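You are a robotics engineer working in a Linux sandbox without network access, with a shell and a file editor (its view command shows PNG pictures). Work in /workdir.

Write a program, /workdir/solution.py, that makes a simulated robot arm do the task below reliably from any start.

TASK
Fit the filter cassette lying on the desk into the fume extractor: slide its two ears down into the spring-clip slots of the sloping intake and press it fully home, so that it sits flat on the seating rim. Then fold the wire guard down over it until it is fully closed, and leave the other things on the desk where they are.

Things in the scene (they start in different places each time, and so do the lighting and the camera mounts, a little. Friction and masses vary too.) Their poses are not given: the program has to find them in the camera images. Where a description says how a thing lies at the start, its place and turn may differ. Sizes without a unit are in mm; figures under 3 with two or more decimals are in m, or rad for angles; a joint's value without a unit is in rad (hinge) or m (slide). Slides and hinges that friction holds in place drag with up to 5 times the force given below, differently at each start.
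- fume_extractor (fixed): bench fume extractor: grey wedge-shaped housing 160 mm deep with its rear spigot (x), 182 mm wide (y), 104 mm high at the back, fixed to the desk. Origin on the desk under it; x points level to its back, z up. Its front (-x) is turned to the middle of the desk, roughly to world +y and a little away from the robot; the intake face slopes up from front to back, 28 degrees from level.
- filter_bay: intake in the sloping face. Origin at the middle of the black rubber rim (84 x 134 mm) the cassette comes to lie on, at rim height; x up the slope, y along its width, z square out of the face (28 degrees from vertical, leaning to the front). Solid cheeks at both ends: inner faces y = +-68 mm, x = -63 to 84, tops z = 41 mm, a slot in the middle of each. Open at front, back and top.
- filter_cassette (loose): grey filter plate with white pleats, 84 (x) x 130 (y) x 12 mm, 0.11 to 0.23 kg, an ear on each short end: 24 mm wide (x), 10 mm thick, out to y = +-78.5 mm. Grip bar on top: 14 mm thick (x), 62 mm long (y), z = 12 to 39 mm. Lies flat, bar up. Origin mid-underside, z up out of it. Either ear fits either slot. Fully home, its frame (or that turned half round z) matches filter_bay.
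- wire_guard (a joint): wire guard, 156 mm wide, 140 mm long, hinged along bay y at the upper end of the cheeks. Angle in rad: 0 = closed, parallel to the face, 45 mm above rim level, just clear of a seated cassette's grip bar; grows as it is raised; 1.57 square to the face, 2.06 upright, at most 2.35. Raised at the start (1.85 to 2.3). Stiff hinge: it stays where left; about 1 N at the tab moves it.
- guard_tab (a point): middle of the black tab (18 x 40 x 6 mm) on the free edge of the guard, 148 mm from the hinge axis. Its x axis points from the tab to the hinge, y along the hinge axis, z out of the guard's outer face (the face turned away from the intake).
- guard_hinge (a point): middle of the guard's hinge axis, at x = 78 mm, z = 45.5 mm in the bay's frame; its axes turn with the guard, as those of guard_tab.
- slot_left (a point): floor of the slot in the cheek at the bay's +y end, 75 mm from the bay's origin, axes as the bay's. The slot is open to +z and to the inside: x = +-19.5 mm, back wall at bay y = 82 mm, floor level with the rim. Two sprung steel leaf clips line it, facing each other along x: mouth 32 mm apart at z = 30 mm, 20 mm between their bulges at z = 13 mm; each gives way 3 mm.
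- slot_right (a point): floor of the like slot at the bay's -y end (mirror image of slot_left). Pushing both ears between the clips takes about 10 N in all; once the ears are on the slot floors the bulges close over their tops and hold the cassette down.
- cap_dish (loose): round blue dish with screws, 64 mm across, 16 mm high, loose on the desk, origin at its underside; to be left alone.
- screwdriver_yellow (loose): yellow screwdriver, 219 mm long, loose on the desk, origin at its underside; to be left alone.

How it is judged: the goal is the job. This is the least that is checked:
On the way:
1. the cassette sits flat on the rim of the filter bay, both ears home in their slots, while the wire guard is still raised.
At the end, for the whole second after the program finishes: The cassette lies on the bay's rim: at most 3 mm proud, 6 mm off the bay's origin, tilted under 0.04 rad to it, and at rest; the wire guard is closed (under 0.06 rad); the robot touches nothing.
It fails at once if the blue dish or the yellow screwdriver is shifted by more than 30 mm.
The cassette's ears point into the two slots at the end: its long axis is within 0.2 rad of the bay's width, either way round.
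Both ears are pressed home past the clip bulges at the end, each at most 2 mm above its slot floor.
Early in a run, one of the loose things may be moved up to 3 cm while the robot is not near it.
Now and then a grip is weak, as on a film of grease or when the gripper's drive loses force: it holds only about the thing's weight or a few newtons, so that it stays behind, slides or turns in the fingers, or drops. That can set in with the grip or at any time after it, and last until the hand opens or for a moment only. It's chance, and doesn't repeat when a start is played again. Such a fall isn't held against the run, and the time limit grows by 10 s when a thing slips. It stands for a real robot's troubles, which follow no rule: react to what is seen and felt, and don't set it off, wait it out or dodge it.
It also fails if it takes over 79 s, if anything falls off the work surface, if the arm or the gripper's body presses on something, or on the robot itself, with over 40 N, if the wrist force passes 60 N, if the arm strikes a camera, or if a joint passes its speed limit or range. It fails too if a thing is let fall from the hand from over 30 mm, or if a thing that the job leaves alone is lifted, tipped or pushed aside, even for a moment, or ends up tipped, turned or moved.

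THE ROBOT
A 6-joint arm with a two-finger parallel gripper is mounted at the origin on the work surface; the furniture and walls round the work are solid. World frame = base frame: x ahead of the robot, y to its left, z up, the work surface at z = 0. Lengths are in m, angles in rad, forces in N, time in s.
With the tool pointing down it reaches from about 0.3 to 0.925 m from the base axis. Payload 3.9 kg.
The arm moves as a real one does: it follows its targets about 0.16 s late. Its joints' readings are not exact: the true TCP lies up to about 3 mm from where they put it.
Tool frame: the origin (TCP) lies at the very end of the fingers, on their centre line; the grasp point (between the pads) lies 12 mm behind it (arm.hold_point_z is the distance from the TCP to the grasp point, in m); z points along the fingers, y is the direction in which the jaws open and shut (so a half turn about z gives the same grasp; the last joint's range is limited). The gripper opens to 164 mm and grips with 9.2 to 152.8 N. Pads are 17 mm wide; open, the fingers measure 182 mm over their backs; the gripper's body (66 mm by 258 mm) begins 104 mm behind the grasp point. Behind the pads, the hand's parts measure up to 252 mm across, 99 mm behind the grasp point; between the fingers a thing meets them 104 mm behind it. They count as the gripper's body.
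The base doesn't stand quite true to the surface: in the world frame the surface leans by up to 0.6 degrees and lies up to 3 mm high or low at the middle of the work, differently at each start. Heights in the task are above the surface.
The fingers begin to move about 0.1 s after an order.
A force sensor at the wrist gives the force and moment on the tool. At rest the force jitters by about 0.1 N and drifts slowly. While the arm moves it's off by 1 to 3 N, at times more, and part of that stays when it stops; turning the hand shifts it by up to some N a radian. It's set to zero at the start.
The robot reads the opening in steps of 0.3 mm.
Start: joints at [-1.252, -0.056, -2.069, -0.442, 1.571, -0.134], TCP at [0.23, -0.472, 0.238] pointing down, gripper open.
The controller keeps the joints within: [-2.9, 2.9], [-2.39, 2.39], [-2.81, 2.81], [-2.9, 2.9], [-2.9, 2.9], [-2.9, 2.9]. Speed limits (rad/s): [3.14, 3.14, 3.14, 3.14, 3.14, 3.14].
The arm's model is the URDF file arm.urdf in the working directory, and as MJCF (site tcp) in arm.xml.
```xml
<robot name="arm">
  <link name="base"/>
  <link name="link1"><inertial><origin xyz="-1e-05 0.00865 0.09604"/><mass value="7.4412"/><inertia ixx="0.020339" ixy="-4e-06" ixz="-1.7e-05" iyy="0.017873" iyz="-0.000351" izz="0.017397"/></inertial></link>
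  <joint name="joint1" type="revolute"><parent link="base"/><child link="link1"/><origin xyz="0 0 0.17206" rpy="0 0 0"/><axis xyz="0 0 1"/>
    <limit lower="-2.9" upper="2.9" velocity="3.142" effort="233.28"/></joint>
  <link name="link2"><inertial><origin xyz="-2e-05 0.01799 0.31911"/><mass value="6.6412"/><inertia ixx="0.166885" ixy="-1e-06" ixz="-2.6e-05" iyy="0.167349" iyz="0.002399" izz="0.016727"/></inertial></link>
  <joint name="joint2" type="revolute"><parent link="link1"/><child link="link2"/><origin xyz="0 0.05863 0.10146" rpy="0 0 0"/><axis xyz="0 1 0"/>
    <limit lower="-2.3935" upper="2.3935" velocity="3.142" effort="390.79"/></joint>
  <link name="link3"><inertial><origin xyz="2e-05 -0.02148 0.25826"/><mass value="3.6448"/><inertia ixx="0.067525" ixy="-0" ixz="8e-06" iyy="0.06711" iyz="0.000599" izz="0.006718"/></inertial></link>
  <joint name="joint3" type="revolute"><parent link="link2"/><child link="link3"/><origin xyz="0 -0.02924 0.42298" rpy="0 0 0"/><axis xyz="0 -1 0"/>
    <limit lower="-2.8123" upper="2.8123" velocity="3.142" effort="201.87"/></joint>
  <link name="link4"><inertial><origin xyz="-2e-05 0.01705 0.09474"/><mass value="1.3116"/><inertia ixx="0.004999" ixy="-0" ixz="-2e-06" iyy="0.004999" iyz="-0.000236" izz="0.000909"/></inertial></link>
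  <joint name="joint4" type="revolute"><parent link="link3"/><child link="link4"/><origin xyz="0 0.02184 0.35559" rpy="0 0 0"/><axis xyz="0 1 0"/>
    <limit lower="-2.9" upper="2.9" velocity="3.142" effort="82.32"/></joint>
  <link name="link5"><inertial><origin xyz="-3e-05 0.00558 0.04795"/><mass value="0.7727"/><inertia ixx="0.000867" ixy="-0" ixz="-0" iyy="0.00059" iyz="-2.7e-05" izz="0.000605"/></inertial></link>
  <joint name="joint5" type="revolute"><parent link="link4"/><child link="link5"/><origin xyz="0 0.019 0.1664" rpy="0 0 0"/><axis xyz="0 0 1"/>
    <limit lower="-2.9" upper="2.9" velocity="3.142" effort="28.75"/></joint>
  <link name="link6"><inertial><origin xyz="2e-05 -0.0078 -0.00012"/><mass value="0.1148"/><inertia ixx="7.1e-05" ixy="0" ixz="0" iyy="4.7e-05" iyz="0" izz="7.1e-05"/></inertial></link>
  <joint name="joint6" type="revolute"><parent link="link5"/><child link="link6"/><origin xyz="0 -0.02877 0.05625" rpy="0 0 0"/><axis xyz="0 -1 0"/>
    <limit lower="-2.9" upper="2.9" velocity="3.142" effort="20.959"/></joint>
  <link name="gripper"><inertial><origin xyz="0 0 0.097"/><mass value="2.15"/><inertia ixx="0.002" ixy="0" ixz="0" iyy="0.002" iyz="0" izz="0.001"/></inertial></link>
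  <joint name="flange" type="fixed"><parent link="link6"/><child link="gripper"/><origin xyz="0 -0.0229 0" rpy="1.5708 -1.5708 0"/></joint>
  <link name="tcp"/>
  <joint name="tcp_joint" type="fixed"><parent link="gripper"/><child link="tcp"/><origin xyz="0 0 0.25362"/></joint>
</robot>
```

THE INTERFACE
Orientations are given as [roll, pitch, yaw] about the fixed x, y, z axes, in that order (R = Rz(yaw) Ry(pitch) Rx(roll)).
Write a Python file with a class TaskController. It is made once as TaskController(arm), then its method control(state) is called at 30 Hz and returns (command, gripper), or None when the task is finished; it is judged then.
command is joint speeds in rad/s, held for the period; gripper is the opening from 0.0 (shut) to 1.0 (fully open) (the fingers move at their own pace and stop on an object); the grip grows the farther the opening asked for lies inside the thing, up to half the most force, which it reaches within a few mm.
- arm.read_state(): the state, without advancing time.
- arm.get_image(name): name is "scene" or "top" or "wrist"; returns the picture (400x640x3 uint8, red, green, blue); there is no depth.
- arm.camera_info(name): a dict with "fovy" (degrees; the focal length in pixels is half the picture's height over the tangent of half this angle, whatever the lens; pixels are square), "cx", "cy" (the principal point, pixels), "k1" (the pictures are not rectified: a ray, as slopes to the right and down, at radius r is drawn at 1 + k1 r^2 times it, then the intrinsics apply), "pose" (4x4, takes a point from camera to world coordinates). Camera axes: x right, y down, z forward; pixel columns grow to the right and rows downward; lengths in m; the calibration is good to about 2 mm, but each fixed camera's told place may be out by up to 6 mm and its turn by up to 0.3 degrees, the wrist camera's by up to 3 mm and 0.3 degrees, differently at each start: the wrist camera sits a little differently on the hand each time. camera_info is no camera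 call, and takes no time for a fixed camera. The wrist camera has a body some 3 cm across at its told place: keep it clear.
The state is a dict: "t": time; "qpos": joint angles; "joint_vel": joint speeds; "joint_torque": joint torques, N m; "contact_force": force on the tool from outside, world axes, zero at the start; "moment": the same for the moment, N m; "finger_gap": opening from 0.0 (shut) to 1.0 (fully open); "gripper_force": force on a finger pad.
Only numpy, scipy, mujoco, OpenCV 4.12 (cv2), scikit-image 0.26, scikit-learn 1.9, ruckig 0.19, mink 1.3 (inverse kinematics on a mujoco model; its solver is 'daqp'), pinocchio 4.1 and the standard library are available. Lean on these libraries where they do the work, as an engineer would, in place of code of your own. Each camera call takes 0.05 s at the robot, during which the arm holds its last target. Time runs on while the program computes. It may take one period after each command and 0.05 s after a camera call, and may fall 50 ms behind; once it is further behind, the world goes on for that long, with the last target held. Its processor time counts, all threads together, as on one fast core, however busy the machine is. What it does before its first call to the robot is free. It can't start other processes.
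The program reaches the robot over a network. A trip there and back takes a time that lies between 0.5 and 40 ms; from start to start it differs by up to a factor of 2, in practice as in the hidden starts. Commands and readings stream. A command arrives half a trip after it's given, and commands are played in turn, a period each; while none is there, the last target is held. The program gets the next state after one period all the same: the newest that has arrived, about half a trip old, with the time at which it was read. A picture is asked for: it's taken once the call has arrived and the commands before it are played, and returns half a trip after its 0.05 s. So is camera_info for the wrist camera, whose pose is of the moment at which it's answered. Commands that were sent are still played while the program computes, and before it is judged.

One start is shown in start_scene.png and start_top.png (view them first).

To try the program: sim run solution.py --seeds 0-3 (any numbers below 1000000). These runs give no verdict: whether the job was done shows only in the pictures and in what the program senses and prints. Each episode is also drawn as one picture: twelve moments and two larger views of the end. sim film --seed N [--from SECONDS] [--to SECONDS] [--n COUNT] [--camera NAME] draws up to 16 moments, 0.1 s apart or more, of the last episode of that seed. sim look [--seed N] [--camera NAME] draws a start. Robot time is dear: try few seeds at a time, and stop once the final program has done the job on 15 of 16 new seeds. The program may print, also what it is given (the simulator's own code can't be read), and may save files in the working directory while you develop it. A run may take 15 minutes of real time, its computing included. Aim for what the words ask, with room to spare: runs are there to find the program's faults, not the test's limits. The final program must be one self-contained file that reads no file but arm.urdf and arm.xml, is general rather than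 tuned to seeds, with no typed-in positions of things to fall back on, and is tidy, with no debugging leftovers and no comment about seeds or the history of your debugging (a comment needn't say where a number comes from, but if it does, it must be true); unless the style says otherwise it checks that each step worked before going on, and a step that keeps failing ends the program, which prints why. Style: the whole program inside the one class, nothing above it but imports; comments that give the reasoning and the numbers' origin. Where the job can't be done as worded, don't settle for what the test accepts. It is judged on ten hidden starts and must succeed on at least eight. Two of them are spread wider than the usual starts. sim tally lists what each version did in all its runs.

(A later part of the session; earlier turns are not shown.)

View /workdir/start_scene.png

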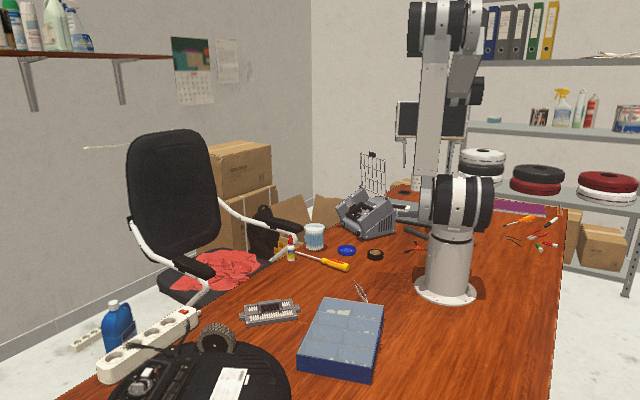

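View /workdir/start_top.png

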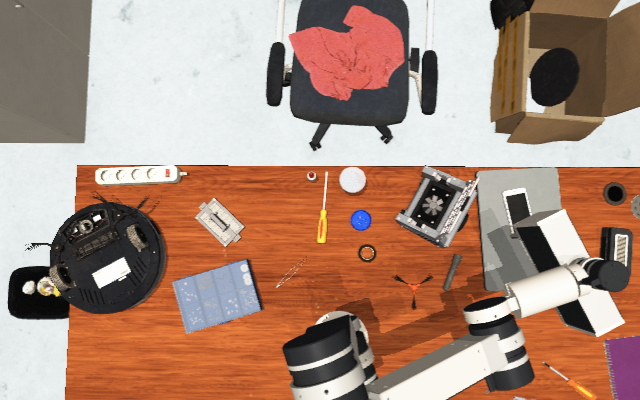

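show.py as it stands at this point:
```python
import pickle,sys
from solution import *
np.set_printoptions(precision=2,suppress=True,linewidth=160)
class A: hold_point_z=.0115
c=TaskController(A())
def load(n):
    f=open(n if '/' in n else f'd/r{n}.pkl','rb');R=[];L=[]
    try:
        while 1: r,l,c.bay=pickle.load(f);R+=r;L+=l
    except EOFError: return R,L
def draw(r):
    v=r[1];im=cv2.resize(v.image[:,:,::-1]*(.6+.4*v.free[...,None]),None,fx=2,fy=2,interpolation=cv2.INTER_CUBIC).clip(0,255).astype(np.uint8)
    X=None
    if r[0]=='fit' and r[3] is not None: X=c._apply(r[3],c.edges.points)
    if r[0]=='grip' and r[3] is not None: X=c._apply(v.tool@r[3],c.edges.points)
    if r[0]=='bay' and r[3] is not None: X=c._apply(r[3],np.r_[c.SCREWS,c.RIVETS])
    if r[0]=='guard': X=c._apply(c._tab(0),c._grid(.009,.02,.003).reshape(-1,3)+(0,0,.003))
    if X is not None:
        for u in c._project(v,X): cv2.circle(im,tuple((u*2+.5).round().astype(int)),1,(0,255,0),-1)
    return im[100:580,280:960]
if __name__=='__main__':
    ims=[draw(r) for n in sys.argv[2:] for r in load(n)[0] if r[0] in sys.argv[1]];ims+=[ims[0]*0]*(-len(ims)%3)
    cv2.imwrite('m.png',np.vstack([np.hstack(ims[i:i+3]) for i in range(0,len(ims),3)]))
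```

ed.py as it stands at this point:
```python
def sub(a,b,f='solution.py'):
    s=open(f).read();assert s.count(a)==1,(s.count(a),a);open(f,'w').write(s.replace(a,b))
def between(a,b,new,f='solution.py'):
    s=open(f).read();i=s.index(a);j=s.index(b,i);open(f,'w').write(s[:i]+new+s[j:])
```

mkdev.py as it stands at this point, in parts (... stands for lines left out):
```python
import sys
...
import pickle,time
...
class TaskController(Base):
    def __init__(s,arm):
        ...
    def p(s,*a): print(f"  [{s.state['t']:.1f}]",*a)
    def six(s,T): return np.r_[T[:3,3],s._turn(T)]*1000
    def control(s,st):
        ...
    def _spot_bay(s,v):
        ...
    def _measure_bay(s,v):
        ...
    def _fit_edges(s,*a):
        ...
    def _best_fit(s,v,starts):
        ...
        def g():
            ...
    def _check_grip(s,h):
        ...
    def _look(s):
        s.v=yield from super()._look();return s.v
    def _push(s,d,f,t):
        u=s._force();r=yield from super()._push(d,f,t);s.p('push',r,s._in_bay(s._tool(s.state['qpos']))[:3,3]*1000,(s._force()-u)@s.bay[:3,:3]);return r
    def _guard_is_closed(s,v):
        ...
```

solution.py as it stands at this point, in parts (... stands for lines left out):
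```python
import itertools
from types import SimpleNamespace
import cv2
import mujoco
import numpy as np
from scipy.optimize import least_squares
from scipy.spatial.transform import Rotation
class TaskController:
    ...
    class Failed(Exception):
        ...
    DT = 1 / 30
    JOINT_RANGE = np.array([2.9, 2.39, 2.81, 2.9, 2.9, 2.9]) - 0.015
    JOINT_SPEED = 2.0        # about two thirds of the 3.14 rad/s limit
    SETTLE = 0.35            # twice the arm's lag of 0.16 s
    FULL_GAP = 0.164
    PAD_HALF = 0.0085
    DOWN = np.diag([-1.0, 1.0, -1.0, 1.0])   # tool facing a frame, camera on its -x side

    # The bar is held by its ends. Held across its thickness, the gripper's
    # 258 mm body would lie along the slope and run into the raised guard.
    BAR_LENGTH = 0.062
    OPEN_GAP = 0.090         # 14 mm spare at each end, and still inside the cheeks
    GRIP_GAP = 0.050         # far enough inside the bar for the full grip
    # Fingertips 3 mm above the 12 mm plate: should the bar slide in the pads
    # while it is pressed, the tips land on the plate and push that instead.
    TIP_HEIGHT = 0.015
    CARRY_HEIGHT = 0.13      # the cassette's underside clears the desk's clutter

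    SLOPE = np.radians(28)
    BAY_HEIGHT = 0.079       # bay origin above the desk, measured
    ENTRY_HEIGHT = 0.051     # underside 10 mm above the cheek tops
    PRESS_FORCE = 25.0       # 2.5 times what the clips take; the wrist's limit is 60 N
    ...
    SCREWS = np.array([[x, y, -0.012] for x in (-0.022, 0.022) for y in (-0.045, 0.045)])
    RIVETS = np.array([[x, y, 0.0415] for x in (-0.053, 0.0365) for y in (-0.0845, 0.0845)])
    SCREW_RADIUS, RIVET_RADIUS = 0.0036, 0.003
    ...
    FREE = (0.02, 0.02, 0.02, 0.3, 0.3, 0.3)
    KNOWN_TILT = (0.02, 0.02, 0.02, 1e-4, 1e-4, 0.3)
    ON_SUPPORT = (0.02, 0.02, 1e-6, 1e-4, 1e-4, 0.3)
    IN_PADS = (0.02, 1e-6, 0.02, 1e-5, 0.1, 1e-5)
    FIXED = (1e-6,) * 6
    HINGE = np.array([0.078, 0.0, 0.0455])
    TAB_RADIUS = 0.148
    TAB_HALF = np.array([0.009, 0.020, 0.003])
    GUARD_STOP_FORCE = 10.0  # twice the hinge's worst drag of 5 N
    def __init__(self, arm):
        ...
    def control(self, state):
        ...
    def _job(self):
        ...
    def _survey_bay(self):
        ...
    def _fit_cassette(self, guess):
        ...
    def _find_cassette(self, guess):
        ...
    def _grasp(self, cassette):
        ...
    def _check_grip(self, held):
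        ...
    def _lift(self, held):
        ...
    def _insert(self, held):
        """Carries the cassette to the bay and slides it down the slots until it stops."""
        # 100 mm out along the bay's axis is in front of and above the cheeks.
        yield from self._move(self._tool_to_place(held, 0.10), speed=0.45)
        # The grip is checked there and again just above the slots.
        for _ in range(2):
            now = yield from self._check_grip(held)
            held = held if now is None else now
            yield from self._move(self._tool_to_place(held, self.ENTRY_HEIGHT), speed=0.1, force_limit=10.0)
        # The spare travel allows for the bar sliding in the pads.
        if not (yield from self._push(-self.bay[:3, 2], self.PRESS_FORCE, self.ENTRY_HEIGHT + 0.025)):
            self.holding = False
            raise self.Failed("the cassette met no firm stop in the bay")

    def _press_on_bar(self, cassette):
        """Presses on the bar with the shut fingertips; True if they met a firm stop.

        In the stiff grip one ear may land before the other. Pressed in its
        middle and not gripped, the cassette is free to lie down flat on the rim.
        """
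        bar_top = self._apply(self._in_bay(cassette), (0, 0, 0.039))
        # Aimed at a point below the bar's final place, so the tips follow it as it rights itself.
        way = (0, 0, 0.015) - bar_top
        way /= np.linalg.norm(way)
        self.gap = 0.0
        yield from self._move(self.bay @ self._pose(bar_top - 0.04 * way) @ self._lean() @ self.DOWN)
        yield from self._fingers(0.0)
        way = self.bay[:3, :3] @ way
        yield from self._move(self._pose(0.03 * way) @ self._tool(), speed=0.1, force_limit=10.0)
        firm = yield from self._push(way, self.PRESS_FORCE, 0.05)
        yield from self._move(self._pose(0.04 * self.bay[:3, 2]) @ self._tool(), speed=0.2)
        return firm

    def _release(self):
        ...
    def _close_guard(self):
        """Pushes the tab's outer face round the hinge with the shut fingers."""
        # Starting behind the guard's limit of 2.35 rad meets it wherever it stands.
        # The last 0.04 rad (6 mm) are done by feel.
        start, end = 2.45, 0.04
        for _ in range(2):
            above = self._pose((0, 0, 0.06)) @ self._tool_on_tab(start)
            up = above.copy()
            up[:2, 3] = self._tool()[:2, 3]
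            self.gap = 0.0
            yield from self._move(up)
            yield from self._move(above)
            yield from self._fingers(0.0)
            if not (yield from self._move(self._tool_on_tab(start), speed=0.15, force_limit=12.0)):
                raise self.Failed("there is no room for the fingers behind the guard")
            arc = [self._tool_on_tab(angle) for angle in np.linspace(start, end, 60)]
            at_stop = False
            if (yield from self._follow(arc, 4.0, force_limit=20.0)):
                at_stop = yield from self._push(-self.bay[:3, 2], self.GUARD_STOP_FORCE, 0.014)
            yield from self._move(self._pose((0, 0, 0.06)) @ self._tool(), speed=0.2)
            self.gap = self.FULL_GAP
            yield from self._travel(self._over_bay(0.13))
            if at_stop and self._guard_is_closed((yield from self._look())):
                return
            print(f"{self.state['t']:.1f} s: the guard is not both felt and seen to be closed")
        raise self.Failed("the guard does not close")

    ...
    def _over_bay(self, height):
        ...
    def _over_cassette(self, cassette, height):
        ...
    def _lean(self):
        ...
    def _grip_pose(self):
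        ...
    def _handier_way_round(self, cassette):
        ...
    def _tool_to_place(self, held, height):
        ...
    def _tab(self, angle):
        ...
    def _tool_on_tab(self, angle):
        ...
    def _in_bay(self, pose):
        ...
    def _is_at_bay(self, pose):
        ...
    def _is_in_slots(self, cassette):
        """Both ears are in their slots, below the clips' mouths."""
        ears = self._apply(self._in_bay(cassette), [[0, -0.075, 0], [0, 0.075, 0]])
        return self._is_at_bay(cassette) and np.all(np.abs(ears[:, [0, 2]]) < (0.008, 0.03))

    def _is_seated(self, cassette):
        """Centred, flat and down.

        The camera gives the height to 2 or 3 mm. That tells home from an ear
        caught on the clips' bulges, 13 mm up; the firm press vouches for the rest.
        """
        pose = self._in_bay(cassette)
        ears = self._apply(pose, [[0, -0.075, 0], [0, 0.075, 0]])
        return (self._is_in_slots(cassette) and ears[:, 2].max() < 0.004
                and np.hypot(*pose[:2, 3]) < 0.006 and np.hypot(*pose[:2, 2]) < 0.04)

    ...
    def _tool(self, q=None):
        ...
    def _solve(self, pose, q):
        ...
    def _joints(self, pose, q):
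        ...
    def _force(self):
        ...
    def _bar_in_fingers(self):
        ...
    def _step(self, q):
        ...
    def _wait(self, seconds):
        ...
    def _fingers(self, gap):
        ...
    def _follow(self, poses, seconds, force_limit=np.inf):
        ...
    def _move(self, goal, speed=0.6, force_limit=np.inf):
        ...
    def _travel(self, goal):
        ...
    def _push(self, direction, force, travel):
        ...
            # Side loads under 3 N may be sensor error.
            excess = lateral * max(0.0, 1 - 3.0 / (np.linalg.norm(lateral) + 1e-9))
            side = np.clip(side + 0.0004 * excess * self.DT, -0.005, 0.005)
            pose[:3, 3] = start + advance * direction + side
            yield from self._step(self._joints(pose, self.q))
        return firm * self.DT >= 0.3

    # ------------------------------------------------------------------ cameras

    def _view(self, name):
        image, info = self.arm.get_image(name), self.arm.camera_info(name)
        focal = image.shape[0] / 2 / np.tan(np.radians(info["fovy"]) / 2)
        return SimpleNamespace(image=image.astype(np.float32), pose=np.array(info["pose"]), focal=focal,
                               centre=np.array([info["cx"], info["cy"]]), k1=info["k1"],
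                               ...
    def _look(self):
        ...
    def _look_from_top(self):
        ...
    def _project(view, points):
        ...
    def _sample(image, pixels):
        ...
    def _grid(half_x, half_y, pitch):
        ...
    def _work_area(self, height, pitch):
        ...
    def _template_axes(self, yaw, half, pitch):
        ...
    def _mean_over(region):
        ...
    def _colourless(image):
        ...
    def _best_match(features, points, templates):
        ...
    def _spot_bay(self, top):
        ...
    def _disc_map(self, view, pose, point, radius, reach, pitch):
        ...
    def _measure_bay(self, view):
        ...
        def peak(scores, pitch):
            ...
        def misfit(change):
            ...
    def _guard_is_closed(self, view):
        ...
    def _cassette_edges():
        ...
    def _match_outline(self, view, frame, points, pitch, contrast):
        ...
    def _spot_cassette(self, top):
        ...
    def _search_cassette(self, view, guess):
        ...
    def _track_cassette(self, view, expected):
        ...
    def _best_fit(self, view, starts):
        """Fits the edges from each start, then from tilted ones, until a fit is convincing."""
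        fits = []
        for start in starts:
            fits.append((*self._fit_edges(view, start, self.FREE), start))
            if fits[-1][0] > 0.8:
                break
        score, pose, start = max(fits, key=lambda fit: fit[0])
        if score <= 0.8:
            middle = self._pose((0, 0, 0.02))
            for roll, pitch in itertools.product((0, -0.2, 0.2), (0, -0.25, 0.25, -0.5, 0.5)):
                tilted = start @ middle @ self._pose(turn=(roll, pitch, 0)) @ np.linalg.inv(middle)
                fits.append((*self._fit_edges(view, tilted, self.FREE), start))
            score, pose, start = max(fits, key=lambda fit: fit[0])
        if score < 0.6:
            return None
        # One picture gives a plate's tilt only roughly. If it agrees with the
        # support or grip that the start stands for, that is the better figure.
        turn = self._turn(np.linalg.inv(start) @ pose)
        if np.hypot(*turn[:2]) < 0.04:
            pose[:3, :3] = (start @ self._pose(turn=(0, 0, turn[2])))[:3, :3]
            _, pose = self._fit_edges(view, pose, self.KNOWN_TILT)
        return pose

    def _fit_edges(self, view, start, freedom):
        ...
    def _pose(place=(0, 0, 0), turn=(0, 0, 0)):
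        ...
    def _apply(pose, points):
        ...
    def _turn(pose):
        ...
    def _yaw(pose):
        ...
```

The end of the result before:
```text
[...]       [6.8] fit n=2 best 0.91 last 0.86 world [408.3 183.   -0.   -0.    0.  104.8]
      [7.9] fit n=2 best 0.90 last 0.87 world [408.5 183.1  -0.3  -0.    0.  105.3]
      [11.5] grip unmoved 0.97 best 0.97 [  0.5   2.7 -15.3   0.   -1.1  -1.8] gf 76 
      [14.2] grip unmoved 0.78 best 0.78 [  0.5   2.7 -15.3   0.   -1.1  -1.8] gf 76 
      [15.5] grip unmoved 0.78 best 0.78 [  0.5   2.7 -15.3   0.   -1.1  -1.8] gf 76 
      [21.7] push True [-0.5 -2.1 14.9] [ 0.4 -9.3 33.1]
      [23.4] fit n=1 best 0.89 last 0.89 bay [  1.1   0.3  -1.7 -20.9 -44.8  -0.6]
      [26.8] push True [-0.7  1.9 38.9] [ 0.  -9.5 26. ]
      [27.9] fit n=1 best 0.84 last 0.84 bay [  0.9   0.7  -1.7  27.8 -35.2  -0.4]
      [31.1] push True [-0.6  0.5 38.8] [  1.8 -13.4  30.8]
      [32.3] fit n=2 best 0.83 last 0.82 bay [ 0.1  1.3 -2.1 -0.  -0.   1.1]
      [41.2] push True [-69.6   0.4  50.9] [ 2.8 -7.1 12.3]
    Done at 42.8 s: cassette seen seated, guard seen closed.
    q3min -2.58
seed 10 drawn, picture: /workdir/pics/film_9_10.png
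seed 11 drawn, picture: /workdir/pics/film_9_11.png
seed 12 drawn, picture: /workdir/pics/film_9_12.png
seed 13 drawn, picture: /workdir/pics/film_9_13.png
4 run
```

```bash
cd /workdir; python3 - <<'E'
from show import *
for n in ('8712','4950'):
    R,L=load(n)
    F=np.array([np.linalg.norm(l[0]['contact_force']) for l in L]);k=F.argmax()
    for st,q,g,h in L[k-14:k+10]: print(round(st['t'],2),c._in_bay(c._tool(q))[:3,3]*1e3,c._in_bay(c._tool(st['qpos']))[:3,3]*1e3,st['contact_force']@c.bay[:3,:3],round(st['gripper_force']))
    print()
for n in ('8712','4950','0290','3686','1014'):
    R,L=load(n)
    for r in R:
        if r[0]=='fit':
            s,p=c._fit_edges(r[1],r[2][0],c.FREE);s2,p2=c._fit_edges(r[1],r[2][0],c.KNOWN_TILT);print(n,'%.2f %.2f'%(s,s2),c._turn(np.linalg.inv(p2)@p)*1e3,(np.linalg.inv(r[2][0])@p2)[2,3]*1e3)
E
```

```text
27.98 [ 2.16 -2.32 42.06] [ 2.36 -2.28 44.3 ] [ 0.33  0.77 -0.11] 0
28.01 [ 2.14 -2.29 41.73] [ 2.32 -2.27 43.95] [ 0.48  0.59 -0.03] 0
28.04 [ 2.11 -2.26 41.4 ] [ 2.31 -2.24 43.61] [ 0.51  0.67 -0.06] 0
28.07 [ 2.08 -2.23 41.07] [ 2.29 -2.2  43.28] [ 0.48  0.83 -0.15] 0
28.11 [ 2.06 -2.21 40.74] [ 2.25 -2.19 42.93] [ 0.47  0.83 -0.46] 0
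28.14 [ 2.03 -2.18 40.41] [ 2.24 -2.16 42.6 ] [ 0.47  0.98 -0.03] 0
28.18 [ 2.01 -2.15 40.09] [ 2.22 -2.14 42.26] [0.56 0.69 0.25] 0
28.21 [ 1.98 -2.12 39.77] [ 2.2  -2.11 41.94] [0.7  0.61 0.13] 0
28.24 [ 1.95 -2.1  39.44] [ 2.18 -2.07 41.6 ] [0.48 0.79 0.37] 0
28.27 [ 1.93 -2.07 39.12] [ 2.14 -2.06 41.27] [0.37 0.79 0.18] 0
28.31 [ 1.94 -2.18 39.04] [ 2.13 -1.92 41.13] [  2.81 -12.99  18.55] 9
28.34 [ 1.96 -2.4  39.11] [ 2.11 -1.88 41.05] [  4.17 -20.97  29.13] 15
28.38 [ 1.99 -2.67 39.25] [ 2.1  -1.81 41.01] [  4.36 -25.07  35.46] 18
28.41 [ 2.03 -2.97 39.44] [ 2.06 -1.69 40.98] [  4.74 -26.84  38.13] 19
28.44 [ 2.07 -3.27 39.65] [ 2.04 -1.61 40.97] [  4.85 -27.38  39.86] 20
28.48 [ 2.1  -3.57 39.85] [ 2.05 -1.58 40.98] [  4.55 -26.57  39.43] 20
28.51 [ 2.13 -3.84 40.06] [ 2.04 -1.58 40.98] [  4.5  -25.53  40.21] 20
28.54 [ 2.16 -4.09 40.26] [ 2.05 -1.6  40.99] [  3.99 -23.38  39.12] 20
28.57 [ 2.16 -4.25 40.36] [ 2.07 -1.66 41.02] [  1.85 -16.59  31.85] 16
28.61 [ 2.16 -4.25 40.56] [ 2.08 -1.71 41.07] [-0.2  -8.54 22.81] 11
28.64 [ 2.15 -4.23 41.77] [ 2.1  -1.82 41.12] [-1.62 -0.81 12.93] 6
28.68 [ 2.14 -4.21 44.48] [ 2.12 -1.85 41.2 ] [-2.47  5.25  5.07] 3
28.71 [ 2.15 -4.23 48.74] [ 2.15 -2.   41.21] [-1.17  4.71  3.71] 2
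28.74 [ 2.14 -4.21 54.2 ] [ 2.23 -2.31 41.22] [-0.07  3.71  2.56] 1

53.93 [ 1.41  4.05 38.41] [ 1.58  4.58 40.49] [-0.02  0.28  0.22] 0
53.97 [ 1.39  4.   38.09] [ 1.58  4.53 40.18] [0.2  0.48 0.15] 0
54.0 [ 1.37  3.94 37.77] [ 1.54  4.47 39.87] [0.06 0.41 0.25] 0
54.03 [ 1.35  3.89 37.45] [ 1.54  4.41 39.53] [0.01 0.56 0.19] 0
54.07 [ 1.33  3.83 37.13] [ 1.52  4.35 39.21] [0.07 0.37 0.42] 0
54.1 [ 1.31  3.78 36.82] [ 1.48  4.31 38.91] [0.18 0.21 0.22] 0
54.13 [ 1.29  3.72 36.5 ] [ 1.47  4.23 38.58] [0.02 0.26 0.25] 0
54.17 [ 1.27  3.67 36.18] [ 1.46  4.19 38.26] [0.01 0.23 0.15] 0
54.2 [ 1.25  3.61 35.86] [ 1.44  4.14 37.94] [-0.13  0.32 -0.02] 0
54.23 [ 1.24  3.57 35.59] [ 1.42  4.1  37.64] [ 0.08 -0.85  4.74] 3
54.27 [ 1.24  3.39 35.5 ] [ 1.41  4.2  37.56] [  1.73 -11.48  17.93] 9
54.3 [ 1.25  3.17 35.48] [ 1.41  4.34 37.55] [  2.15 -14.3   22.91] 11
54.33 [ 1.28  2.86 35.6 ] [ 1.38  4.39 37.5 ] [  3.51 -21.38  33.33] 17
54.37 [ 1.31  2.49 35.8 ] [ 1.38  4.41 37.46] [  3.86 -25.8   39.49] 20
54.4 [ 1.35  2.11 36.01] [ 1.4   4.42 37.44] [  4.17 -26.3   40.9 ] 21
54.43 [ 1.38  1.75 36.23] [ 1.37  4.39 37.44] [  3.69 -24.81  40.45] 20
54.47 [ 1.4   1.42 36.43] [ 1.39  4.39 37.44] [  3.55 -22.84  39.99] 20
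54.5 [ 1.42  1.15 36.58] [ 1.41  4.37 37.47] [  2.39 -18.16  35.98] 18
54.53 [ 1.4   1.01 36.6 ] [ 1.41  4.3  37.51] [-0.51 -8.61 25.47] 13
54.57 [ 1.39  0.98 36.44] [ 1.44  4.23 37.58] [-2.18  1.93 12.85] 6
54.6 [ 1.37  0.95 36.21] [ 1.47  4.09 37.61] [-1.84  5.09  6.01] 3
54.63 [ 1.35  0.91 35.96] [ 1.51  3.85 37.62] [-0.61  4.83  5.26] 3
54.67 [ 1.34  0.87 35.73] [ 1.54  3.61 37.61] [-0.31  4.79  5.82] 3
54.7 [ 1.33  0.83 35.5 ] [ 1.56  3.45 37.61] [-0.45  5.13  6.36] 3

8712 0.96 0.95 [  2.96 -26.61  -0.09] -1.671657347173169
8712 0.85 0.80 [-16.28 -17.93  -2.73] 0.12260983535397249
8712 0.78 0.78 [  4.31 -18.42  -0.12] -2.5528126630625856
8712 0.77 0.72 [-10.75 -13.92  -1.87] -3.4810505797708973
4950 0.87 0.88 [-4.94 -3.81 -0.64] -0.36958246338375184
4950 0.87 0.88 [-6.29 -1.86 -0.87] -0.463326151666173
4950 0.78 0.76 [-7.5  -0.56 -1.48] -2.575145831707905
4950 0.90 0.77 [-11.25  48.07   0.08] -2.664485344981947
4950 0.77 0.78 [-17.17  -0.6    1.27] -2.989784815508739
4950 0.76 0.78 [-23.21  -5.68  -2.6 ] -2.867818004945316
4950 0.75 0.80 [ 0.16 29.12  1.24] -2.635539211198634
4950 0.78 0.81 [-16.9   -2.05  -3.11] -3.12464107657711
4950 0.81 0.76 [-14.56 -14.26  -1.16] -2.8167053377037843
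0290 0.97 0.98 [15.83 15.87 -2.38] -7.8196697038671
0290 0.94 0.94 [ 8.44 12.91 -0.66] 1.2834170901714297
0290 0.92 0.94 [-18.18  -8.2   -2.03] -2.9695528251220544
0290 0.88 0.86 [-34.99  13.85  -6.  ] -2.5609017909397207
3686 0.91 0.86 [-9.97 27.57  1.4 ] -0.06278134223946814
3686 0.90 0.87 [14.67 24.18 -1.16] -0.27650855658160545
3686 0.89 0.86 [-20.92 -44.82   0.33] -1.2101605304512888
3686 0.84 0.85 [ 27.84 -35.15   0.69] -1.2178091027957583
3686 0.83 0.75 [-17.2  -28.43  -3.27] -2.141788239929658
1014 0.92 0.92 [ 2.04 -3.74  0.7 ] -1.8865145644990824
1014 0.79 0.80 [7.6  0.33 1.76] 0.9299030341660445
1014 0.87 0.89 [0.95 5.07 0.15] 0.031289421232451146
```

```bash
cd /workdir; python3 - <<'E'
from ed import *
between('    def _push','    # ------------------------------------------------------------------ cameras','''    def _push(self, direction, force, distance, spare):
        """Advances to a stop expected at this distance, or up to `spare` beyond it.

        True once the force has stood for 0.3 s. In logged contacts the arm was
        about 30 N/mm stiff and 0.2 s behind its target, so a hard stop gives up
        to 6 N for each mm/s: the last 5 mm are crept at 4 mm/s at most.
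        """
        pose, side, firm = self._tool(), np.zeros(3), 0
        start, unloaded = pose[:3, 3].copy(), self._force()
        advance = resistance = 0.0
        creep_from, approach_speed = distance - 0.005, 0.009
        for _ in range(round(15.0 / self.DT)):
            load = self._force() - unloaded
            before, resistance = resistance, -load @ direction
            firm = firm + 1 if resistance > 0.85 * force else 0
            if firm * self.DT >= 0.3 or advance > distance + spare:
                break
            if advance < creep_from and resistance - before > 6.0:
                # A stop that came early: take the target's lead back and creep from here.
                creep_from = advance = advance - 0.2 * approach_speed
            speed = approach_speed if advance < creep_from else 0.004 * force / self.PRESS_FORCE
            advance += speed * (1 - max(resistance, 0.0) / force) * self.DT
            # Giving way sideways lets the slots guide the ears. Under 3 N may be sensor error.
            lateral = load + resistance * direction
            excess = lateral * max(0.0, 1 - 3.0 / (np.linalg.norm(lateral) + 1e-9))
            side = np.clip(side + 0.0004 * excess * self.DT, -0.005, 0.005)
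            pose[:3, 3] = start + advance * direction + side
            yield from self._step(self._joints(pose, self.q))
        return firm * self.DT >= 0.3

''')
sub("self.PRESS_FORCE, self.ENTRY_HEIGHT + 0.025)","self.PRESS_FORCE, self.ENTRY_HEIGHT, 0.025)")
sub("self._pose(0.03 * way) @ self._tool(), speed=0.1","self._pose(0.031 * way) @ self._tool(), speed=0.1")
sub("self._push(way, self.PRESS_FORCE, 0.05)","self._push(way, self.PRESS_FORCE, 0.009 + bar_top[2] - 0.039, 0.012)")
sub("self._push(-self.bay[:3, 2], self.GUARD_STOP_FORCE, 0.014)","self._push(-self.bay[:3, 2], self.GUARD_STOP_FORCE,\n                                                end * self.TAB_RADIUS, 0.008)")
sub("# Fingertips 3 mm above the 12 mm plate: should the bar slide in the pads\n    # while it is pressed, the tips land on the plate and push that instead.\n    TIP_HEIGHT = 0.015",
"# Fingertips 6 mm above the 12 mm plate, which just covers the camera's error.\n    # Should the bar slide in the pads while it is pressed, the tips push the plate.\n    TIP_HEIGHT = 0.018")
sub('''The camera gives the height to 2 or 3 mm. That tells home from an ear
        caught on the clips' bulges, 13 mm up; the firm press vouches for the rest.''','''The camera gives the height to about 3 mm and the tilt to 0.06 rad. That tells home
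        from an ear caught on the bulges, 13 mm up; the firm press vouches for the rest.''')
sub("ears[:, 2].max() < 0.004","ears[:, 2].max() < 0.005");sub("np.hypot(*pose[:2, 2]) < 0.04)","np.hypot(*pose[:2, 2]) < 0.08)")
sub("if np.hypot(*turn[:2]) < 0.04:","if np.hypot(*turn[:2]) < 0.07:")
sub("fits[-1][0] > 0.8:","fits[-1][0] > 0.72:");sub("score <= 0.8:","score <= 0.72:")
E
python3 mkdev.py; sim run dev.py --seeds 14-19 | grep -v '\] bay'
```

```text
seed 14: stopped at 17.01 s: the program stopped with an error, or used up its computing time (17.01 s, 0.92 s of it while the program computed)
  peaks (forces smoothed over 0.04 s; joint_speed as a share of its limit): {'wrist_N': 4.04, 'joint_speed': 0.47}
  printed:
    Traceback (most recent call last):
      File "/workdir/dev.py", line 848, in control
        r=super().control(st);s.log.append((st,s.q,s.gap,s.holding))
      File "/workdir/dev.py", line 87, in control
        q = next(self.job)
      File "/workdir/dev.py", line 105, in _job
        yield from self._fit_cassette(guess)
      File "/workdir/dev.py", line 144, in _fit_cassette
        yield from self._insert(held)
      File "/workdir/dev.py", line 240, in _insert
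        if not (yield from self._push(-self.bay[:3, 2], self.PRESS_FORCE, self.ENTRY_HEIGHT, 0.025)):
                           ~~~~~~~~~~^^^^^^^^^^^^^^^^^^^^^^^^^^^^^^^^^^^^^^^^^^^^^^^^^^^^^^^^^^^^^^
    TypeError: TaskController._push() takes 4 positional arguments but 5 were given
    d/r7678.pkl
      [7.0] fit n=2 best 0.95 last 0.93 world [ 422.3  319.2   -2.    -0.     0.  1682.6]
      [8.1] fit n=2 best 0.97 last 0.94 world [ 422.5  319.3   -2.1   -0.     0.  1683.2]
      [11.7] grip unmoved 0.90 best 0.90 [  0.1   1.4 -18.3  -0.9  -0.2   0.2] gf 76 
      [15.1] grip unmoved 0.72 best 0.74 [  0.1   1.4 -18.3  -0.9  -0.2   0.2] gf 76 
      [16.6] grip unmoved 0.69 best 0.75 [  0.1   1.4 -18.3  -0.9  -0.2   0.2] gf 76 
seed 15: stopped at 16.03 s: the program stopped with an error, or used up its computing time (16.03 s, 0.67 s of it while the program computed)
  peaks (forces smoothed over 0.04 s; joint_speed as a share of its limit): {'wrist_N': 4.67, 'joint_speed': 0.52}
  printed:
    Traceback (most recent call last):
      File "/workdir/dev.py", line 848, in control
        r=super().control(st);s.log.append((st,s.q,s.gap,s.holding))
      File "/workdir/dev.py", line 87, in control
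        q = next(self.job)
      File "/workdir/dev.py", line 105, in _job
        yield from self._fit_cassette(guess)
      File "/workdir/dev.py", line 144, in _fit_cassette
        yield from self._insert(held)
      File "/workdir/dev.py", line 240, in _insert
        if not (yield from self._push(-self.bay[:3, 2], self.PRESS_FORCE, self.ENTRY_HEIGHT, 0.025)):
                           ~~~~~~~~~~^^^^^^^^^^^^^^^^^^^^^^^^^^^^^^^^^^^^^^^^^^^^^^^^^^^^^^^^^^^^^^
    TypeError: TaskController._push() takes 4 positional arguments but 5 were given
    d/r7415.pkl
      [6.6] fit n=2 best 1.00 last 1.00 world [430.9 321.8  -1.3   0.    0.  366.3]
      [7.7] fit n=2 best 0.86 last 0.84 world [430.9 321.9  -0.7   0.    0.  366. ]
      [11.2] grip unmoved 0.91 best 0.91 [  0.2  -2.1 -18.6   0.2  -1.6  -0. ] gf 76 
      [14.4] grip unmoved 0.84 best 0.84 [  0.2  -2.1 -18.6   0.2  -1.6  -0. ] gf 76 
      [15.8] grip unmoved 0.84 best 0.84 [  0.2  -2.1 -18.6   0.2  -1.6  -0. ] gf 76 
seed 16: stopped at 15.50 s: the program stopped with an error, or used up its computing time (15.5 s, 0.65 s of it while the program computed)
  peaks (forces smoothed over 0.04 s; joint_speed as a share of its limit): {'wrist_N': 4.39, 'joint_speed': 0.44}
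  printed:
    Traceback (most recent call last):
      File "/workdir/dev.py", line 848, in control
        r=super().control(st);s.log.append((st,s.q,s.gap,s.holding))
      File "/workdir/dev.py", line 87, in control
        q = next(self.job)
      File "/workdir/dev.py", line 105, in _job
        yield from self._fit_cassette(guess)
      File "/workdir/dev.py", line 144, in _fit_cassette
        yield from self._insert(held)
      File "/workdir/dev.py", line 240, in _insert
        if not (yield from self._push(-self.bay[:3, 2], self.PRESS_FORCE, self.ENTRY_HEIGHT, 0.025)):
                           ~~~~~~~~~~^^^^^^^^^^^^^^^^^^^^^^^^^^^^^^^^^^^^^^^^^^^^^^^^^^^^^^^^^^^^^^
    TypeError: TaskController._push() takes 4 positional arguments but 5 were given
    d/r6860.pkl
      [6.4] fit n=2 best 0.81 last 0.76 world [ 386.8  212.4    1.1   -0.     0.  1866.1]
      [7.4] fit n=2 best 0.89 last 0.89 world [ 386.9  212.5    1.2   -0.     0.  1866.7]
      [11.0] grip unmoved 0.91 best 0.91 [ -0.    0.4 -18.3  -1.   -0.1  -0.1] gf 76 
      [13.9] grip unmoved 0.83 best 0.83 [ -0.    0.4 -18.3  -1.   -0.1  -0.1] gf 76 
      [15.2] grip unmoved 0.78 best 0.78 [ -0.    0.4 -18.3  -1.   -0.1  -0.1] gf 76 
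seed 17: stopped at 15.42 s: the program stopped with an error, or used up its computing time (15.42 s, 0.66 s of it while the program computed)
  peaks (forces smoothed over 0.04 s; joint_speed as a share of its limit): {'wrist_N': 3.61, 'joint_speed': 0.43}
  printed:
    Traceback (most recent call last):
      File "/workdir/dev.py", line 848, in control
        r=super().control(st);s.log.append((st,s.q,s.gap,s.holding))
      File "/workdir/dev.py", line 87, in control
        q = next(self.job)
      File "/workdir/dev.py", line 105, in _job
        yield from self._fit_cassette(guess)
      File "/workdir/dev.py", line 144, in _fit_cassette
        yield from self._insert(held)
      File "/workdir/dev.py", line 240, in _insert
        if not (yield from self._push(-self.bay[:3, 2], self.PRESS_FORCE, self.ENTRY_HEIGHT, 0.025)):
                           ~~~~~~~~~~^^^^^^^^^^^^^^^^^^^^^^^^^^^^^^^^^^^^^^^^^^^^^^^^^^^^^^^^^^^^^^
    TypeError: TaskController._push() takes 4 positional arguments but 5 were given
    d/r2716.pkl
      [6.4] fit n=2 best 0.85 last 0.85 world [416.5 172.4   0.6  -0.    0.  970.4]
      [7.5] fit n=2 best 0.93 last 0.93 world [416.8 172.7   1.1   0.    0.  969.4]
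      [11.1] grip unmoved 0.88 best 0.88 [ -0.    0.4 -18.3  -0.8  -0.6  -1.1] gf 76 
      [13.8] grip unmoved 0.87 best 0.87 [ -0.    0.4 -18.3  -0.8  -0.6  -1.1] gf 76 
      [15.2] grip unmoved 0.87 best 0.87 [ -0.    0.4 -18.3  -0.8  -0.6  -1.1] gf 76 
seed 18: stopped at 16.22 s: the program stopped with an error, or used up its computing time (16.22 s, 0.64 s of it while the program computed)
  peaks (forces smoothed over 0.04 s; joint_speed as a share of its limit): {'wrist_N': 3.58, 'joint_speed': 0.49}
  printed:
    Traceback (most recent call last):
      File "/workdir/dev.py", line 848, in control
        r=super().control(st);s.log.append((st,s.q,s.gap,s.holding))
      File "/workdir/dev.py", line 87, in control
        q = next(self.job)
      File "/workdir/dev.py", line 105, in _job
        yield from self._fit_cassette(guess)
      File "/workdir/dev.py", line 144, in _fit_cassette
        yield from self._insert(held)
      File "/workdir/dev.py", line 240, in _insert
        if not (yield from self._push(-self.bay[:3, 2], self.PRESS_FORCE, self.ENTRY_HEIGHT, 0.025)):
                           ~~~~~~~~~~^^^^^^^^^^^^^^^^^^^^^^^^^^^^^^^^^^^^^^^^^^^^^^^^^^^^^^^^^^^^^^
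    TypeError: TaskController._push() takes 4 positional arguments but 5 were given
    d/r8076.pkl
      [6.6] fit n=2 best 0.93 last 0.91 world [ 422.2  326.6    2.6   -0.     0.  2464.9]
      [7.7] fit n=2 best 0.93 last 0.93 world [ 422.2  326.4    1.8   -0.     0.  2463.4]
      [11.3] grip unmoved 0.85 best 0.85 [  0.    1.1 -18.4  -1.2   0.5   0. ] gf 76 
      [14.6] grip unmoved 0.76 best 0.76 [  0.    1.1 -18.4  -1.2   0.5   0. ] gf 76 
      [15.9] grip unmoved 0.76 best 0.76 [  0.    1.1 -18.4  -1.2   0.5   0. ] gf 76 
seed 19: stopped at 16.69 s: the program stopped with an error, or used up its computing time (16.69 s, 0.62 s of it while the program computed)
  peaks (forces smoothed over 0.04 s; joint_speed as a share of its limit): {'wrist_N': 4.6, 'joint_speed': 0.58}
  printed:
    Traceback (most recent call last):
      File "/workdir/dev.py", line 848, in control
        r=super().control(st);s.log.append((st,s.q,s.gap,s.holding))
      File "/workdir/dev.py", line 87, in control
        q = next(self.job)
      File "/workdir/dev.py", line 105, in _job
        yield from self._fit_cassette(guess)
      File "/workdir/dev.py", line 144, in _fit_cassette
        yield from self._insert(held)
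      File "/workdir/dev.py", line 240, in _insert
        if not (yield from self._push(-self.bay[:3, 2], self.PRESS_FORCE, self.ENTRY_HEIGHT, 0.025)):
                           ~~~~~~~~~~^^^^^^^^^^^^^^^^^^^^^^^^^^^^^^^^^^^^^^^^^^^^^^^^^^^^^^^^^^^^^^
    TypeError: TaskController._push() takes 4 positional arguments but 5 were given
    d/r3119.pkl
      [7.1] fit n=2 best 0.98 last 0.98 world [ 350.6  354.    -0.3    0.    -0.  3037.1]
      [8.1] fit n=2 best 0.98 last 0.98 world [ 350.6  354.2   -0.     0.    -0.  3038.1]
      [11.8] grip unmoved 0.93 best 0.93 [  1.   -0.7 -18.2   0.5  -0.6   0. ] gf 76 
      [15.1] grip unmoved 0.82 best 0.82 [  1.   -0.7 -18.2   0.5  -0.6   0. ] gf 76 
      [16.4] grip unmoved 0.78 best 0.78 [  1.   -0.7 -18.2   0.5  -0.6   0. ] gf 76 
seed 14 drawn, picture: /workdir/pics/film_15_14.png
seed 15 drawn, picture: /workdir/pics/film_15_15.png
seed 16 drawn, picture: /workdir/pics/film_15_16.png
seed 17 drawn, picture: /workdir/pics/film_15_17.png
seed 18 drawn, picture: /workdir/pics/film_15_18.png
seed 19 drawn, picture: /workdir/pics/film_15_19.png
6 run
```

```bash
cd /workdir; sed -i 's/_push(s,d,f,t)/_push(s,*a)/;s/_push(d,f,t)/_push(*a)/' mkdev.py; cat > t4.py <<'E'
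from show import *
def drain(g):
    try:
        while 1: next(g)
    except StopIteration as e: return e.value
rng=np.random.default_rng(0)
for n in ('7678','7415','6860','2716','8076','3119','4950'):
    R,L=load(n)
    for r in R:
        if r[0]=='grip':
            def look(): return r[1];yield
            c._look=look;o=[]
            for k in range(4):
                P=c._pose((0,0,.03));S=P@c._pose((rng.uniform(-.004,.004),0,-rng.uniform(0,.016)),(0,rng.uniform(-.1,.4)*(k%2),0))@np.linalg.inv(P)
                h=drain(c._check_grip(r[3]@np.linalg.inv(S)))
                if h is None:o.append('None');continue
                E=np.linalg.inv(r[3])@h;o.append('%5.1f %5.1f %5.2f'%(E[0,3]*1e3,E[2,3]*1e3,c._turn(E)[1]))
            print(n,' | '.join(o))
E
python3 t4.py
cat > t5.py <<'E'
from solution import *
import collections
class A:
    hold_point_z=.0115
    def camera_info(s,n): return dict(pose=np.eye(4))
class M(TaskController):
    def _view(s,n): return None
    def _look(s): return SimpleNamespace(tool=s._tool());yield
    def _spot_bay(s,v): return s.B
    def _measure_bay(s,v): return s.B
    def _spot_cassette(s,v): return s.C
    def _search_cassette(s,v,g): return s.C
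    _track_cassette=_search_cassette
    def _fit_edges(s,v,p,f): return 1,p
    def _guard_is_closed(s,v): return True
    def _push(s,d,f,dist,sp):
        s.C=s.B;return (yield from s._move(s._pose(d*(dist+.003))@s._tool()))
rng=np.random.default_rng(0);Q=[]
for k in range(150):
    c=M(A());b=rng.uniform([.36,-.3,-2.4],[.45,-.18,-1.5]);p=rng.uniform([.31,.15,0],[.48,.4,np.pi])
    c.B=c._pose((b[0],b[1],.079),(0,0,b[2]))@c._pose(turn=(0,-c.SLOPE,0));c.C=c._pose((p[0],p[1],0),(0,0,p[2]))
    q=np.array([-1.252,-.056,-2.069,-.442,1.571,-.134]);t=0
    import io,contextlib
    with contextlib.redirect_stdout(io.StringIO()) as f:
      while 1:
        r=c.control(dict(t=t,qpos=q,contact_force=np.zeros(3),gripper_force=76,finger_gap=(.062 if c.gap==.05 else c.gap)/.164))
        if r is None:break
        q=q+r[0]/30;t+=1/30;Q.append(np.r_[q,abs(r[0]).max()])
    if 'Done' not in f.getvalue():print(b.round(2),p.round(2),q.round(2),f.getvalue())
print(np.min(Q,0),np.max(Q,0))
E
python3 t5.py; python3 mkdev.py; sim run dev.py --seeds 14 | grep -v '\] bay'
```

```text
7678   0.3   1.3 -0.05 |   0.3   1.3 -0.05 |   0.3   1.3 -0.05 |   0.4   1.3 -0.05
7678   3.6   4.4 -0.36 |  -0.2   0.9  0.02 |  -0.1   0.9  0.02 |  -0.2   1.3  0.02
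7415   0.0   1.7 -0.03 |   0.1   1.9 -0.04 |  -0.0   1.6 -0.02 |   0.1   2.0 -0.04
7415  -0.3   1.2  0.02 |  -0.3   1.1  0.02 |  -0.8   5.4  0.00 |   2.5   3.6 -0.21
6860  -0.1   1.1 -0.01 |  -0.1   1.1 -0.00 |  -0.1   1.1 -0.01 |  -0.1   1.1 -0.01
6860  -0.5   0.4  0.03 |  -0.3   0.7  0.02 |  -0.2   1.1  0.01 |  -0.1   1.1  0.01
6860   0.2   2.0 -0.04 |  -0.2   2.3 -0.01 |   2.8   7.6 -0.37 |   0.1   1.9 -0.03
2716  -0.4   1.8  0.01 |  -0.3   1.8 -0.01 |  -0.3   1.7 -0.01 |  -0.3   1.8 -0.01
2716  -0.4   2.1 -0.00 |  -0.4   2.0 -0.00 |  -0.2   1.7 -0.01 |  -0.2   1.8 -0.01
2716  -0.4   2.4 -0.00 |  -0.4   2.5 -0.00 |  -0.4   2.5 -0.00 |  -0.4   2.5 -0.00
8076   0.2   1.6 -0.03 |   0.2   1.6 -0.03 |   0.2   1.6 -0.03 |   0.1   1.6 -0.02
8076  -0.8   3.8  0.01 |  -0.8   3.7  0.01 |  -0.1   3.1 -0.06 |  -0.8   4.2  0.00
3119   0.2   1.1 -0.04 |   0.1   1.1 -0.04 |  -0.0   0.8 -0.01 |   0.1   1.0 -0.04
3119   3.2   4.6 -0.33 |  -0.1   0.4  0.02 |  -0.2   0.2  0.02 |  -0.0   0.4  0.01
4950  -0.2   2.0 -0.01 |  -3.3   0.8  0.08 |  -0.2   2.0 -0.01 |   2.8   7.0 -0.33
4950  -0.3   1.5  0.03 |  -0.3   1.4  0.02 |  -0.2   1.4  0.02 |  -0.3   1.4  0.03
4950  -0.2   1.4 -0.00 |  -0.4   1.8  0.02 |  -0.5   1.9  0.02 |  -0.4   1.4  0.03
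[ 0.44 -0.28 -1.94] [0.31 0.19 2.78] [ 0.35 -0.27 -2.63 -0.79  1.57  0.72] 6.9 s: a pose is outside the joints' range; trying again
8.6 s: a pose is outside the joints' range; trying again
10.4 s: a pose is outside the joints' range; trying again
12.1 s: a pose is outside the joints' range; trying again
13.8 s: a pose is outside the joints' range; trying again
15.6 s: a pose is outside the joints' range; trying again
17.3 s: a pose is outside the joints' range; trying again
19.0 s: a pose is outside the joints' range; trying again
Giving up at 19.6 s: the cassette is still not seated after repeated tries

[ 0.41 -0.28 -1.85] [0.31 0.18 0.51] [ 0.32 -0.3  -2.65 -0.78  1.57 -0.19] 6.0 s: a pose is outside the joints' range; trying again
7.7 s: a pose is outside the joints' range; trying again
9.4 s: a pose is outside the joints' range; trying again
11.2 s: a pose is outside the joints' range; trying again
12.9 s: a pose is outside the joints' range; trying again
14.6 s: a pose is outside the joints' range; trying again
16.4 s: a pose is outside the joints' range; trying again
18.1 s: a pose is outside the joints' range; trying again
Giving up at 18.7 s: the cassette is still not seated after repeated tries

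[ 0.38 -0.24 -1.51] [0.31 0.24 1.05] [ 0.45 -0.34 -2.53 -0.62  1.57 -0.6 ] 5.5 s: a pose is outside the joints' range; trying again
6.9 s: a pose is outside the joints' range; trying again
8.3 s: a pose is outside the joints' range; trying again
9.7 s: a pose is outside the joints' range; trying again
11.1 s: a pose is outside the joints' range; trying again
12.5 s: a pose is outside the joints' range; trying again
13.9 s: a pose is outside the joints' range; trying again
15.3 s: a pose is outside the joints' range; trying again
Giving up at 15.9 s: the cassette is still not seated after repeated tries

[-1.25200009 -0.53596877 -2.7628087  -1.83029157  1.08210413 -2.63857473
  0.        ] [ 0.73288913  0.56833015 -1.54508242  0.30584855  1.76345346  1.06957426
  1.95257633]
seed 14: ran (46.04 s, 1.12 s of it while the program computed)
  peaks (forces smoothed over 0.04 s; joint_speed as a share of its limit): {'wrist_N': 25.75, 'joint_speed': 0.48}
  printed:
    d/r7678.pkl
      [7.0] fit n=2 best 0.96 last 0.94 world [ 422.3  319.2   -2.    -0.     0.  1682.5]
      [8.1] fit n=2 best 0.98 last 0.94 world [ 422.5  319.3   -2.1   -0.     0.  1683.1]
      [11.7] grip unmoved 0.88 best 0.88 [  0.1   1.4 -18.3  -0.9  -0.2   0.2] gf 76 
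      [15.1] grip unmoved 0.72 best 0.76 [  0.1   1.4 -18.3  -0.9  -0.2   0.2] gf 76 
      [16.6] grip unmoved 0.69 best 0.73 [  0.1   1.4 -18.3  -0.9  -0.2   0.2] gf 76 
      [25.2] push True [ 0.2 -1.4 17.2] [-2.9 -3.9 24.1]
      [26.8] fit n=2 best 0.83 last 0.83 bay [ 1.1  0.7 -8.3  0.  -0.   1.5]
      [30.8] push True [ 2.   1.4 39.3] [-1.  -2.7 22.9]
      [31.9] fit n=2 best 0.83 last 0.83 bay [ 1.2  0.8 -8.5  0.  -0.   2.1]
      [43.0] push True [-69.4   0.3  51.5] [-0.8 -4.8  9.5]
    Done at 44.6 s: cassette seen seated, guard seen closed.
    q3min -2.61
seed 14 drawn, picture: /workdir/pics/film_16_14.png
1 run
```

```bash
cd /workdir; python3 show.py fit 7678; python3 - <<'E'
from show import *
q=np.array([0.5659,0.3121,-2.2669,-1.0082,1.5708,0.4243])
for r in (.42,.4,.38,.37,.36,.35,.34,.32,.3):
    print(r,[round(c._solve(c._pose((r,0,z),(0,l,0))@c._pose(turn=(0,0,-2))@c.DOWN,q)[2],2) for z,l in ((.018,0),(.03,0),(.145,0),(.018,.05),(.018,.1),(.018,.2))])
E
```

View /workdir/m.png

```text
0.42 [np.float64(-2.66), np.float64(-2.65), np.float64(-2.48), np.float64(-2.61), np.float64(-2.55), np.float64(-2.45)]
0.4 [np.float64(-2.71), np.float64(-2.7), np.float64(-2.52), np.float64(-2.66), np.float64(-2.61), np.float64(-2.5)]
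0.38 [np.float64(-2.77), np.float64(-2.76), np.float64(-2.56), np.float64(-2.72), np.float64(-2.66), np.float64(-2.56)]
0.37 [np.float64(-2.8), np.float64(-2.78), np.float64(-2.58), np.float64(-2.74), np.float64(-2.69), np.float64(-2.58)]
0.36 [np.float64(-2.83), np.float64(-2.81), np.float64(-2.6), np.float64(-2.77), np.float64(-2.72), np.float64(-2.61)]
0.35 [np.float64(-2.85), np.float64(-2.84), np.float64(-2.61), np.float64(-2.8), np.float64(-2.74), np.float64(-2.64)]
0.34 [np.float64(-2.88), np.float64(-2.87), np.float64(-2.63), np.float64(-2.83), np.float64(-2.77), np.float64(-2.66)]
0.32 [np.float64(-2.94), np.float64(-2.92), np.float64(-2.66), np.float64(-2.88), np.float64(-2.82), np.float64(-2.71)]
0.3 [np.float64(-3.01), np.float64(-2.98), np.float64(-2.68), np.float64(-2.94), np.float64(-2.88), np.float64(-2.76)]
```

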